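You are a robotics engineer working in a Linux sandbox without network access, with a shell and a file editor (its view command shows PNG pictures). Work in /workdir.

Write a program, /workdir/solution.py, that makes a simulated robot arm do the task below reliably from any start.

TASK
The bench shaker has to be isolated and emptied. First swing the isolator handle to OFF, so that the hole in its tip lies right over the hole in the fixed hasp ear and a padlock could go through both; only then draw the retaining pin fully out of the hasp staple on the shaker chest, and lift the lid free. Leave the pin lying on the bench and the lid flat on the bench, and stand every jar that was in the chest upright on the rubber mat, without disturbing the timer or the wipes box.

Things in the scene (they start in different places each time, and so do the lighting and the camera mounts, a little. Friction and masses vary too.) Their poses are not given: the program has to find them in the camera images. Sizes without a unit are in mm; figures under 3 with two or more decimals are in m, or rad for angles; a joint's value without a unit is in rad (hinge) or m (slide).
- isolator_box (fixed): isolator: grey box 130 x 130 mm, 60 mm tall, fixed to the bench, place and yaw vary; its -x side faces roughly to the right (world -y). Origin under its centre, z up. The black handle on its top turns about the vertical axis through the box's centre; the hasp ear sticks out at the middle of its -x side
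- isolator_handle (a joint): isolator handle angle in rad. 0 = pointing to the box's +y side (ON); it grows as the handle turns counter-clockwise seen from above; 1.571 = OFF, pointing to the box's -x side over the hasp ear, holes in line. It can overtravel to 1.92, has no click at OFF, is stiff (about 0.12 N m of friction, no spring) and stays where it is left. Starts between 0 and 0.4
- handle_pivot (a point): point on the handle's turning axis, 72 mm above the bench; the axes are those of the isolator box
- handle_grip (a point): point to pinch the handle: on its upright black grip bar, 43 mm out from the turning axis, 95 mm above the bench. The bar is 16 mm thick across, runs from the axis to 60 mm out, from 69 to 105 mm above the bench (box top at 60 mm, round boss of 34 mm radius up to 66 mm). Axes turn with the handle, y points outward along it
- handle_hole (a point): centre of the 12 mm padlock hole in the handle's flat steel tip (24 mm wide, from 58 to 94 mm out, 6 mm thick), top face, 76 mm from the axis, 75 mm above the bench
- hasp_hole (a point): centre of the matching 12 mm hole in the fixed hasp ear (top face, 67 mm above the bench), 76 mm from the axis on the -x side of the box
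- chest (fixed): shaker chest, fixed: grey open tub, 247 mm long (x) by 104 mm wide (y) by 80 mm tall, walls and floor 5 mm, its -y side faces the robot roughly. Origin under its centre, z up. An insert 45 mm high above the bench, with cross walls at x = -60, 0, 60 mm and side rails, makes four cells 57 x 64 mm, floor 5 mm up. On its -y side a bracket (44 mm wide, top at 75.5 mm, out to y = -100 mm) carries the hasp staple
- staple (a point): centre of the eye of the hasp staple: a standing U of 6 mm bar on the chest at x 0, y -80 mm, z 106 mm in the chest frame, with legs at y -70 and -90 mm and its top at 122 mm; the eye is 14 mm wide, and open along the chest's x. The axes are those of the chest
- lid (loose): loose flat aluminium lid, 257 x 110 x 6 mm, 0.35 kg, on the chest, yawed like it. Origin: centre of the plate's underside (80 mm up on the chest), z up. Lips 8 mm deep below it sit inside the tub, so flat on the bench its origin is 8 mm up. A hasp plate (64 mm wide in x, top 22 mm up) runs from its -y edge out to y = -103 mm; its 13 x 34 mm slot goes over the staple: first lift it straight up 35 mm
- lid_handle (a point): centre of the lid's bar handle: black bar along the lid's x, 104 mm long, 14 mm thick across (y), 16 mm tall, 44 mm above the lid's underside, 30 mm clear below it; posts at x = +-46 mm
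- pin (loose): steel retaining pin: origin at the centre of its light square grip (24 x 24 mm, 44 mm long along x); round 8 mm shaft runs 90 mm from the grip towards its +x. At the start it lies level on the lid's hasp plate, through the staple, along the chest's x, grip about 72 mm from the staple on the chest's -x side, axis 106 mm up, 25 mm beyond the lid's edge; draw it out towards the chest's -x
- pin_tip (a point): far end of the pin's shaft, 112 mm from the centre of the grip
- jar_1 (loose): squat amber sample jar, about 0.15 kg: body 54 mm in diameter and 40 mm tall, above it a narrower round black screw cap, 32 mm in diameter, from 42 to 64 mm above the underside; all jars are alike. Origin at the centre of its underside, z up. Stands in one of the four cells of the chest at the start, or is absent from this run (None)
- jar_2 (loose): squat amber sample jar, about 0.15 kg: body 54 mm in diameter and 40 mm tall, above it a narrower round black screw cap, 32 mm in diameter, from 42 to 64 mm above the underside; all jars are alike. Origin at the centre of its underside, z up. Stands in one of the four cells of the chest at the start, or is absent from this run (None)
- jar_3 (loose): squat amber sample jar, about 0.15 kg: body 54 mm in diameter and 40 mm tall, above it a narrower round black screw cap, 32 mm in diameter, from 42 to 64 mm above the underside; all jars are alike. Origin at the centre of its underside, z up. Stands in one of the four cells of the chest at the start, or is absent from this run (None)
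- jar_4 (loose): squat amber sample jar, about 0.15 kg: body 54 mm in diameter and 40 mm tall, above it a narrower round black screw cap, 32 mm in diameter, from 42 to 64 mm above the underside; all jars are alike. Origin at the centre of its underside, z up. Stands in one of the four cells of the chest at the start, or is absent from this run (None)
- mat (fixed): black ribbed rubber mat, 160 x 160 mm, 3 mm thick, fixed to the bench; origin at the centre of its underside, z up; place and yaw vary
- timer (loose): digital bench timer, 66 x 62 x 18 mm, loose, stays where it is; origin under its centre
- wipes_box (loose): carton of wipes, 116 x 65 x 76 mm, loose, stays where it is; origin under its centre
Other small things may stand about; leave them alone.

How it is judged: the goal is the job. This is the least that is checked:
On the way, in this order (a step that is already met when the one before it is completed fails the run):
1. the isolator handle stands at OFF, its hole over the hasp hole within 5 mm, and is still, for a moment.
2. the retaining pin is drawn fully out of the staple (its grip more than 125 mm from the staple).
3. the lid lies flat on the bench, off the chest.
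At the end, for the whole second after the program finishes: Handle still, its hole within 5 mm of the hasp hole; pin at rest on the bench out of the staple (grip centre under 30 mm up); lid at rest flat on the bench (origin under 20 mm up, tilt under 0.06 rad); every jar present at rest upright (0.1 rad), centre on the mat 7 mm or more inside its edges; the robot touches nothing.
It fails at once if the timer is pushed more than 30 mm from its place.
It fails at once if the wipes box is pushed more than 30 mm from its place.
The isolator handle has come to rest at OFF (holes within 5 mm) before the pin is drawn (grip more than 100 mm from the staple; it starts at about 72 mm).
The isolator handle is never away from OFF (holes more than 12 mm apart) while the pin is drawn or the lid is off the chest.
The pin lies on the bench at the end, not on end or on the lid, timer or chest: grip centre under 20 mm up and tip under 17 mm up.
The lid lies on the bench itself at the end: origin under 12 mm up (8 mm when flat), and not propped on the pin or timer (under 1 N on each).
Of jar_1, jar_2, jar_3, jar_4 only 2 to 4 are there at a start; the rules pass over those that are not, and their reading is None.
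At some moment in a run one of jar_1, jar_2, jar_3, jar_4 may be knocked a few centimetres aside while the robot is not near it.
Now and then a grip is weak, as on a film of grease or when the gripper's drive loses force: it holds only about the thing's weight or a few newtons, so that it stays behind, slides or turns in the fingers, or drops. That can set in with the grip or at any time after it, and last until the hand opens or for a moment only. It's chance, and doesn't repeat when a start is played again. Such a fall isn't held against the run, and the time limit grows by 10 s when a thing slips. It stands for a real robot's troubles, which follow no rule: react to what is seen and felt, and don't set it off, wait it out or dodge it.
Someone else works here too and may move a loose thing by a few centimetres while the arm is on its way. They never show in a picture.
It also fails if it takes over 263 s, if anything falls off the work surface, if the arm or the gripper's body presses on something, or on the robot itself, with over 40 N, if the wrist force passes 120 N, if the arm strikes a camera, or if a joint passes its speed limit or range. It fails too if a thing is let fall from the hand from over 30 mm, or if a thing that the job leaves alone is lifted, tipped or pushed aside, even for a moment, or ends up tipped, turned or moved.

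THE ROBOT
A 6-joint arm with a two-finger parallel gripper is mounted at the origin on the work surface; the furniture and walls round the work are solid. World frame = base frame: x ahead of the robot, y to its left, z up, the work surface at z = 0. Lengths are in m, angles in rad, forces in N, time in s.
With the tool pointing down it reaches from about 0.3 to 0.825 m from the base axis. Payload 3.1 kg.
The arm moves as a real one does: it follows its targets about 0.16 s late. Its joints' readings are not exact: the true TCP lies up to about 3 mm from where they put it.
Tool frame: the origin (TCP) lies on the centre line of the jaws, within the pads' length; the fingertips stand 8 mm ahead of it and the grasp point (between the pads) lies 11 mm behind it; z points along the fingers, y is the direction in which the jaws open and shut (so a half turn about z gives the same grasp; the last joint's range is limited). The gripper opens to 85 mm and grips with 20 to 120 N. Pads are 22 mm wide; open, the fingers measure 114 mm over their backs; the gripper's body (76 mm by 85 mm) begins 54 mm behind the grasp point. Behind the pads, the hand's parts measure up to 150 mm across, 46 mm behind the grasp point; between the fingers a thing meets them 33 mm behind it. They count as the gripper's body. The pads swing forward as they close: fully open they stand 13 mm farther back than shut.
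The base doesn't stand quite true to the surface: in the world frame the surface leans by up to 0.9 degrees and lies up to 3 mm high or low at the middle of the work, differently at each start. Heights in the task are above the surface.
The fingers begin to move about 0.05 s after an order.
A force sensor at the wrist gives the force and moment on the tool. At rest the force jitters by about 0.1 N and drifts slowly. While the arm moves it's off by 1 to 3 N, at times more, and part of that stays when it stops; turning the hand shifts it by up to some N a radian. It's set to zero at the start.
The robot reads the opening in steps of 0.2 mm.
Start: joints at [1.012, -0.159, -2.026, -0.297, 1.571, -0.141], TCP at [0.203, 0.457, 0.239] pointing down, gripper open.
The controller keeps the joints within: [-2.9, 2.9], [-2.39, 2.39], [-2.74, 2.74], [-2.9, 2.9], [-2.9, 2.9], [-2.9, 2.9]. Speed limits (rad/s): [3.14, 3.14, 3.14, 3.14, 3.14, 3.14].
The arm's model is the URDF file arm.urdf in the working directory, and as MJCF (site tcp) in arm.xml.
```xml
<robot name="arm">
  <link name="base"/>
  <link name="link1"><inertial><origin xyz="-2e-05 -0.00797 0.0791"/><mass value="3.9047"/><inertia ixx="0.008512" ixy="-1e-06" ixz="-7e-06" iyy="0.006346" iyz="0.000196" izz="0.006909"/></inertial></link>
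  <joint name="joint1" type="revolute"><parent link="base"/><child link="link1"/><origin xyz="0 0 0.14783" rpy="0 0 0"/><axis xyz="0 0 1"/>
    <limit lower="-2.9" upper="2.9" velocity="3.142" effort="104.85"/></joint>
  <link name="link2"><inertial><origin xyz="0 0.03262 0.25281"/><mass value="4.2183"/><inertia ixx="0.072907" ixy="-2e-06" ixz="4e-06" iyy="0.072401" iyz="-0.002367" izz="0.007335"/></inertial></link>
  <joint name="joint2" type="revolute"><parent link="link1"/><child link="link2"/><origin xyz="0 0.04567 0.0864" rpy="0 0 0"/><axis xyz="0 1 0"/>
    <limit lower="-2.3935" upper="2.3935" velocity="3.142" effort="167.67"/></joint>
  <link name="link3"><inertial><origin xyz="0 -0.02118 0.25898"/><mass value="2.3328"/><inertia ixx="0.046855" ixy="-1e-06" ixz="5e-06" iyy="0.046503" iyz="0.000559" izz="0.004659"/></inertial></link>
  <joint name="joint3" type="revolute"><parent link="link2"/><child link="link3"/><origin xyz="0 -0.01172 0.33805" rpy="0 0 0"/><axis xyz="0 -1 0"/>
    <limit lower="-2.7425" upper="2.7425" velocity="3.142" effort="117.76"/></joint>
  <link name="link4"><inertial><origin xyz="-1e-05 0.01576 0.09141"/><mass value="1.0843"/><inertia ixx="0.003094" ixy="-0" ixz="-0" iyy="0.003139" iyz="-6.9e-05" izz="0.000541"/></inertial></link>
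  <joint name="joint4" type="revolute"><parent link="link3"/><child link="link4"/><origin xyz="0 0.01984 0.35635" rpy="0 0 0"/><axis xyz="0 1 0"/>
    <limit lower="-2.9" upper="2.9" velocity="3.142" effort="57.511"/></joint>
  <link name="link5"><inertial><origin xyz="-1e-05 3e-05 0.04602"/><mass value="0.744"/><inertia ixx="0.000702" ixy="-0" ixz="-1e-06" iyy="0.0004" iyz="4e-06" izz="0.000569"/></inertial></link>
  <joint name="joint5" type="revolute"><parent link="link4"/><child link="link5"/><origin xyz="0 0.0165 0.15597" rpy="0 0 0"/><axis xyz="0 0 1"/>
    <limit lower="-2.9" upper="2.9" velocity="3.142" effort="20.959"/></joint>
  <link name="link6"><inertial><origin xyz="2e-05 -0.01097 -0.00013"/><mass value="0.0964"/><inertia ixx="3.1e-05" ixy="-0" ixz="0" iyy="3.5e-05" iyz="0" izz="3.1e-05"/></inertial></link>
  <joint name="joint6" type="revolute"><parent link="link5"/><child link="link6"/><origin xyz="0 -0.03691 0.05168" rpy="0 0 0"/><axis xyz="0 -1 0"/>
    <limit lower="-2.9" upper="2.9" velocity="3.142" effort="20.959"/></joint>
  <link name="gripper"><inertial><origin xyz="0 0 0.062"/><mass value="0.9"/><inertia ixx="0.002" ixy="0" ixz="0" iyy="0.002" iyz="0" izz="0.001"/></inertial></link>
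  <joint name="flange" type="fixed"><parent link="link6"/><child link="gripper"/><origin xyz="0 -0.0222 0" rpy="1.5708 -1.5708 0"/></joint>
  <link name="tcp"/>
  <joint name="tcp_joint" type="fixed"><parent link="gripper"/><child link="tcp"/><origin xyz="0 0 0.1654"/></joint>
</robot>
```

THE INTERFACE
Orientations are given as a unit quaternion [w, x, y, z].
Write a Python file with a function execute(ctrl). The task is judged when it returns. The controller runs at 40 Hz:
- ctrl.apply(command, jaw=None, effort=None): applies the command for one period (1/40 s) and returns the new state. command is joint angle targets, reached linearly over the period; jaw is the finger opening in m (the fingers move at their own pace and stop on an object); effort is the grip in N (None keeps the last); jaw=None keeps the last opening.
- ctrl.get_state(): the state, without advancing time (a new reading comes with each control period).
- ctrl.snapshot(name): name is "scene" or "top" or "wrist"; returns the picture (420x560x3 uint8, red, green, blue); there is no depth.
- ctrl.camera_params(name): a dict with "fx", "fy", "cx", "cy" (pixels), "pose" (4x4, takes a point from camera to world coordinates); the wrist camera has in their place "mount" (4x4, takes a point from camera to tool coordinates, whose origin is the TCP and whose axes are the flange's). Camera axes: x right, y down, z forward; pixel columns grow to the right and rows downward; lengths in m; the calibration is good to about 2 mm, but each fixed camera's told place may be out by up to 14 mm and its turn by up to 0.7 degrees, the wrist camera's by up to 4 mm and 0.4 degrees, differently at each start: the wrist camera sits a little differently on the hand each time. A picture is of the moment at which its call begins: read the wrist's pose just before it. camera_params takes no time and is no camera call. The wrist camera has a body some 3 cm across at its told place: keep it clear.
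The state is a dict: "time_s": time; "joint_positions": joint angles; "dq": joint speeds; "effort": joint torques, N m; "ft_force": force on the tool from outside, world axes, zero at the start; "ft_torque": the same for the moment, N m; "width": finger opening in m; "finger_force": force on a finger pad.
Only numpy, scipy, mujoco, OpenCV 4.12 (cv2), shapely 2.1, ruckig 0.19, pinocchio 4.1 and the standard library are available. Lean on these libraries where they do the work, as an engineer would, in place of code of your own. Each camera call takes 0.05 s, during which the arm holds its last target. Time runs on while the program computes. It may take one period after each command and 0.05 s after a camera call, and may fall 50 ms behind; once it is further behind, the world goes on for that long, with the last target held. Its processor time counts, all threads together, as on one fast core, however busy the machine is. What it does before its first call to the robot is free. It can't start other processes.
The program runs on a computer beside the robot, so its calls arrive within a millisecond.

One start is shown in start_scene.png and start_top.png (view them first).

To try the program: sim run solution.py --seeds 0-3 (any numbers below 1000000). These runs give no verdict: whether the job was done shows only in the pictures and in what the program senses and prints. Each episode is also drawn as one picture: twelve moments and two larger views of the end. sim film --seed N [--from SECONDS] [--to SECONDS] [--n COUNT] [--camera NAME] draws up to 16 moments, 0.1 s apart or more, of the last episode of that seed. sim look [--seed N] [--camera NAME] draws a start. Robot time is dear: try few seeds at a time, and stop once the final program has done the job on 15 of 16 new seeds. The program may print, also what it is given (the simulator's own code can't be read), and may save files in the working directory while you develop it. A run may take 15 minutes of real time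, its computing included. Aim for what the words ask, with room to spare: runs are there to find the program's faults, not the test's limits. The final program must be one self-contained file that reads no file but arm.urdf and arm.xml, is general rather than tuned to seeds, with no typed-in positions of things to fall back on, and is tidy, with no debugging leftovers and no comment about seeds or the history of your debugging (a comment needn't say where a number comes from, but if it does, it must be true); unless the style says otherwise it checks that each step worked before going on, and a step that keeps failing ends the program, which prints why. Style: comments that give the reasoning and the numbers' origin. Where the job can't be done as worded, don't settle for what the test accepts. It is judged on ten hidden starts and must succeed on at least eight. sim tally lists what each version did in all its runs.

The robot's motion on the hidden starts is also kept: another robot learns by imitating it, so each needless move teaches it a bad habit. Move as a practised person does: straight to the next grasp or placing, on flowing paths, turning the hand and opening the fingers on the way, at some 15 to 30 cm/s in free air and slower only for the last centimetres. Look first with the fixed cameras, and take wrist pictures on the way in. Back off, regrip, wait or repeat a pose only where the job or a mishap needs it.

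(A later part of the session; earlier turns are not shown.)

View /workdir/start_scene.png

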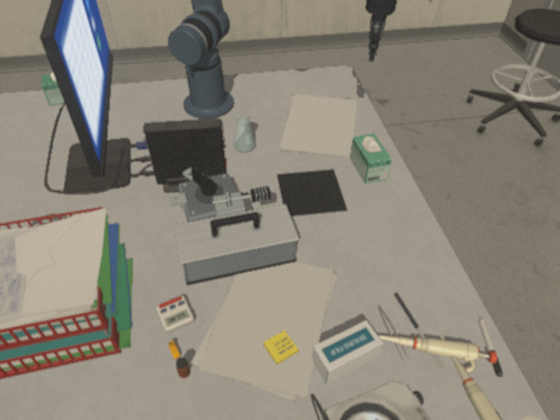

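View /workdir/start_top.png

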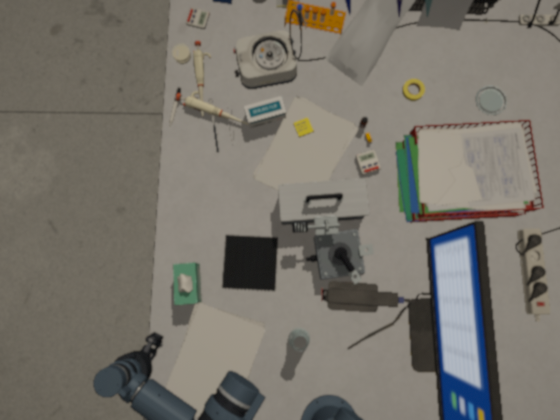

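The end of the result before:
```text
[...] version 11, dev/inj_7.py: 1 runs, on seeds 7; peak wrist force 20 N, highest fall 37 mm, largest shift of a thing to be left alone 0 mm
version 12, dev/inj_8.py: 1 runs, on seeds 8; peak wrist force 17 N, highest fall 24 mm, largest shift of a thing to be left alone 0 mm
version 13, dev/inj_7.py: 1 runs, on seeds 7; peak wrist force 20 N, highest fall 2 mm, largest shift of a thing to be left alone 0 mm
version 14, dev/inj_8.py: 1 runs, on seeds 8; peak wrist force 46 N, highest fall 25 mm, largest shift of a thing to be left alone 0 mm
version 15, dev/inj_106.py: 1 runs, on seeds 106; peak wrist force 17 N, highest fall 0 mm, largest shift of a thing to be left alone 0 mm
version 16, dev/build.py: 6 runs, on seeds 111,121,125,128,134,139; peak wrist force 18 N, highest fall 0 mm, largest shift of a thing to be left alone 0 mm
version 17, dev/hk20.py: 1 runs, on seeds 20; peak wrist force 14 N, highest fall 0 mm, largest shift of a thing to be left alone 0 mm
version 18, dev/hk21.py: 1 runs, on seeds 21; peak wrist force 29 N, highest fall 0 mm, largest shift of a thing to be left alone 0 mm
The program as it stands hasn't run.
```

```bash
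cd /workdir && grep -rhi "left alone\|shift" /tmp/bash_jobs.*/*/stdout 2>/dev/null | grep -v "def \|self\.\|  shift\|^ \+[a-z]* *=" | grep -i "mm" | sort | uniq -c | head -50; ls pics | head -80; sim tally --help | head -20
```

```bash
cd /workdir && sed -n 1150,1170p solution.py; echo ......; sed -n 1400,1484p solution.py; grep -n "Rotation" solution.py; awk 'length>125{print FILENAME":"FNR": "length}' solution.py
```

```text
film_12_0.png
film_13_1.png
film_14_1.png
film_18_2.png
film_18_3.png
film_18_4.png
film_18_5.png
film_19_6.png
film_20_7.png
film_21_6.png
film_22_8.png
film_23_7.png
film_24_7.png
film_25_8.png
film_26_106.png
film_2_0.png
film_32_111.png
film_32_121.png
film_32_125.png
film_32_128.png
film_32_134.png
film_32_139.png
film_33_20.png
film_34_21.png
look_1.png
look_10.png
look_11.png
look_12.png
look_13.png
look_2.png
look_3.png
look_4.png
look_5.png
look_6.png
look_7.png
look_8.png
look_9.png
part_0_7.png
part_1_7.png
usage: sim tally [-h] [program]

positional arguments:
  program

options:
  -h, --help  show this help message and exit
```

```text

    def remove_lid(self):
        arm = self.arm
        point = (0, 0, 0.039)  # fingertips 5 mm below the bar
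        for attempt in range(ATTEMPTS):
            try:
                where = self.lid[:2, 3]
                lid = self.reach(self.lid, lambda T: self.hand_at(T, point), self.refine_lid, HOVER + 0.01)
                if lid is not None:
                    if attempt == 0:
                        self.chest = level(lid, lid[2, 3] - LID_ON_CHEST[2, 3])
                        self.heights.append(self.chest[:3, 3])
                    self.lid = self.carry_lid(lid, point)
                    where, top = self.lid[:2, 3], self.top_view()
                    self.rise(JAR_HOVER, 0.09)
                    self.jars = self.jars_in_cells(top)
                    lid = self.refine_lid(self.leave(JAR_HOVER, 0.04, self.next_jar()), self.lid)
                    if lid is not None and self.lid_is_laid(lid):
                        self.lid = lid
                        return
            except (Slip, Bump):
......
        return z

    def carry_jar(self, jar):
        """Take the jar whose cap lies between the fingers and stand it on the mat."""
        arm = self.arm
        slot = self.free_slot()
        z = self.lift_jar(jar, slot)
        arm.head(np.r_[slot[:2, 3], z, arm.goal[3], 0, 0])
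        if any(self.cell_of(other) is None for other in self.jars):
            arm.until(0.04)
            view = arm.wrist_view([disc(31, 10, 58) * MM])
            arm.head(at_height(arm.goal, self.mat[2, 3] + 0.085 + CAP_GRIP[2]), BRISK)  # still over the other caps
            self.update_jars(view, in_hand=1)
            slot = self.free_slot()
        u = self.on_jar(slot)
        arm.head(at_height(u, arm.goal[2]))
        while span(at_height(arm.goal - arm.command, 0)) > 0.025:
            arm.tick()
        arm.set_down(u)
        arm.release(OPENING)
        self.jars.append(slot)

    def stand_up(self, jar):
        """Take a jar that lies on its side by the cap, and tip it onto its base at a free place on the bench.

        The hand leans over until the jar is some 25 degrees from upright and lets go of it on its rim;
        it would balance there at about 48, so it settles on its base.
        """
        arm = self.arm
        in_hand = np.linalg.inv(tool_pose(arm.goal)) @ jar
        held = tool_pose(np.r_[arm.goal[:4], 0, 0]) @ in_hand
        heading = pose(arm.goal[:3], np.arctan2(held[1, 2], held[0, 2]))
        lean = np.clip(tilt_of(held) - 25 * DEG, min(tilt_of(held), 35 * DEG), 55 * DEG)
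        self.lift_jar(jar, self.mat)
        # It leans away from the cap, which must not be towards the base.
        outward = np.arctan2(self.mat[1, 3], self.mat[0, 3])
        turns = [t for t in range(-165, 180, 15) if np.cos(yaw_of(heading) + t * DEG - outward) < -0.1]
        place = self.free_place([disc(40, 0)], heading, turns, hand=patch((-180, 50), (-80, 80)),
                                flat=prints(PIN_PRINT, self.pin) + prints(LID_PRINT, self.lid),
                                tall=[carry(other, disc(27, 0, 64) * MM) for other in self.jars])
        u = self.hand_for(heading, place, (0, 0, 0))
        arm.go(at_height(u, max(arm.goal[2], HOVER + 0.02)), 0.03, BRISK)
        u[4:] = -place[:2, 1] * lean
        u[2] = 0.0
        u[2] = self.bench(u[:2]) - carry(tool_pose(u) @ in_hand, disc(27, 0) * MM)[:, 2].min()
        arm.go(raised(u, 0.04), 0.02, BRISK)
        arm.set_down(u)
        arm.release(0.07)

    def empty_chest(self):
        arm = self.arm
        self.jar_count = len(self.jars)
        for _ in range(len(CELLS) + 2 * ATTEMPTS):
            if not self.waiting():
                # Withdraw to where the whole mat shows, and make sure of every jar and of the empty chest.
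                self.find_jars(self.mat[:2, 3], 0.21)
                if not self.waiting():
                    return
            jar = self.waiting()[0]
            self.jars = [other for other in self.jars if other is not jar]
            try:
                grasp = self.on_jar(jar) - np.r_[carry(jar, CAP_GRIP), 0, 0, 0]
                seen = self.reach(jar, lambda T: grasp + np.r_[carry(T, CAP_GRIP), 0, 0, 0], self.refine_jar, JAR_HOVER)
                if seen is not None and tilt_of(seen) - np.linalg.norm(arm.goal[4:]) < 15 * DEG:
                    self.carry_jar(seen)
                    if self.waiting():
                        self.update_jars(self.leave(JAR_HOVER, 0.035, self.next_jar()))
                    continue
                if seen is not None:
                    self.stand_up(seen)
            except (Slip, Bump):
                self.recover()
            self.find_jars(arm.goal[:2])
        raise Failure("a jar could not be stood on the mat")


def execute(ctrl):
    try:
        job = Job(ctrl)
        job.run()
        print(f"Done: isolator OFF, pin and lid on the bench, {len(job.jars)} jars on the mat.")
    except Failure as reason:
        print("Stopped:", reason)
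    except (Slip, Bump):
        print("Stopped: the hand met something in what should have been free air.")
10:from scipy.spatial.transform import Rotation
solution.py:191: 126
solution.py:342: 138
solution.py:757: 129
solution.py:1357: 126
```

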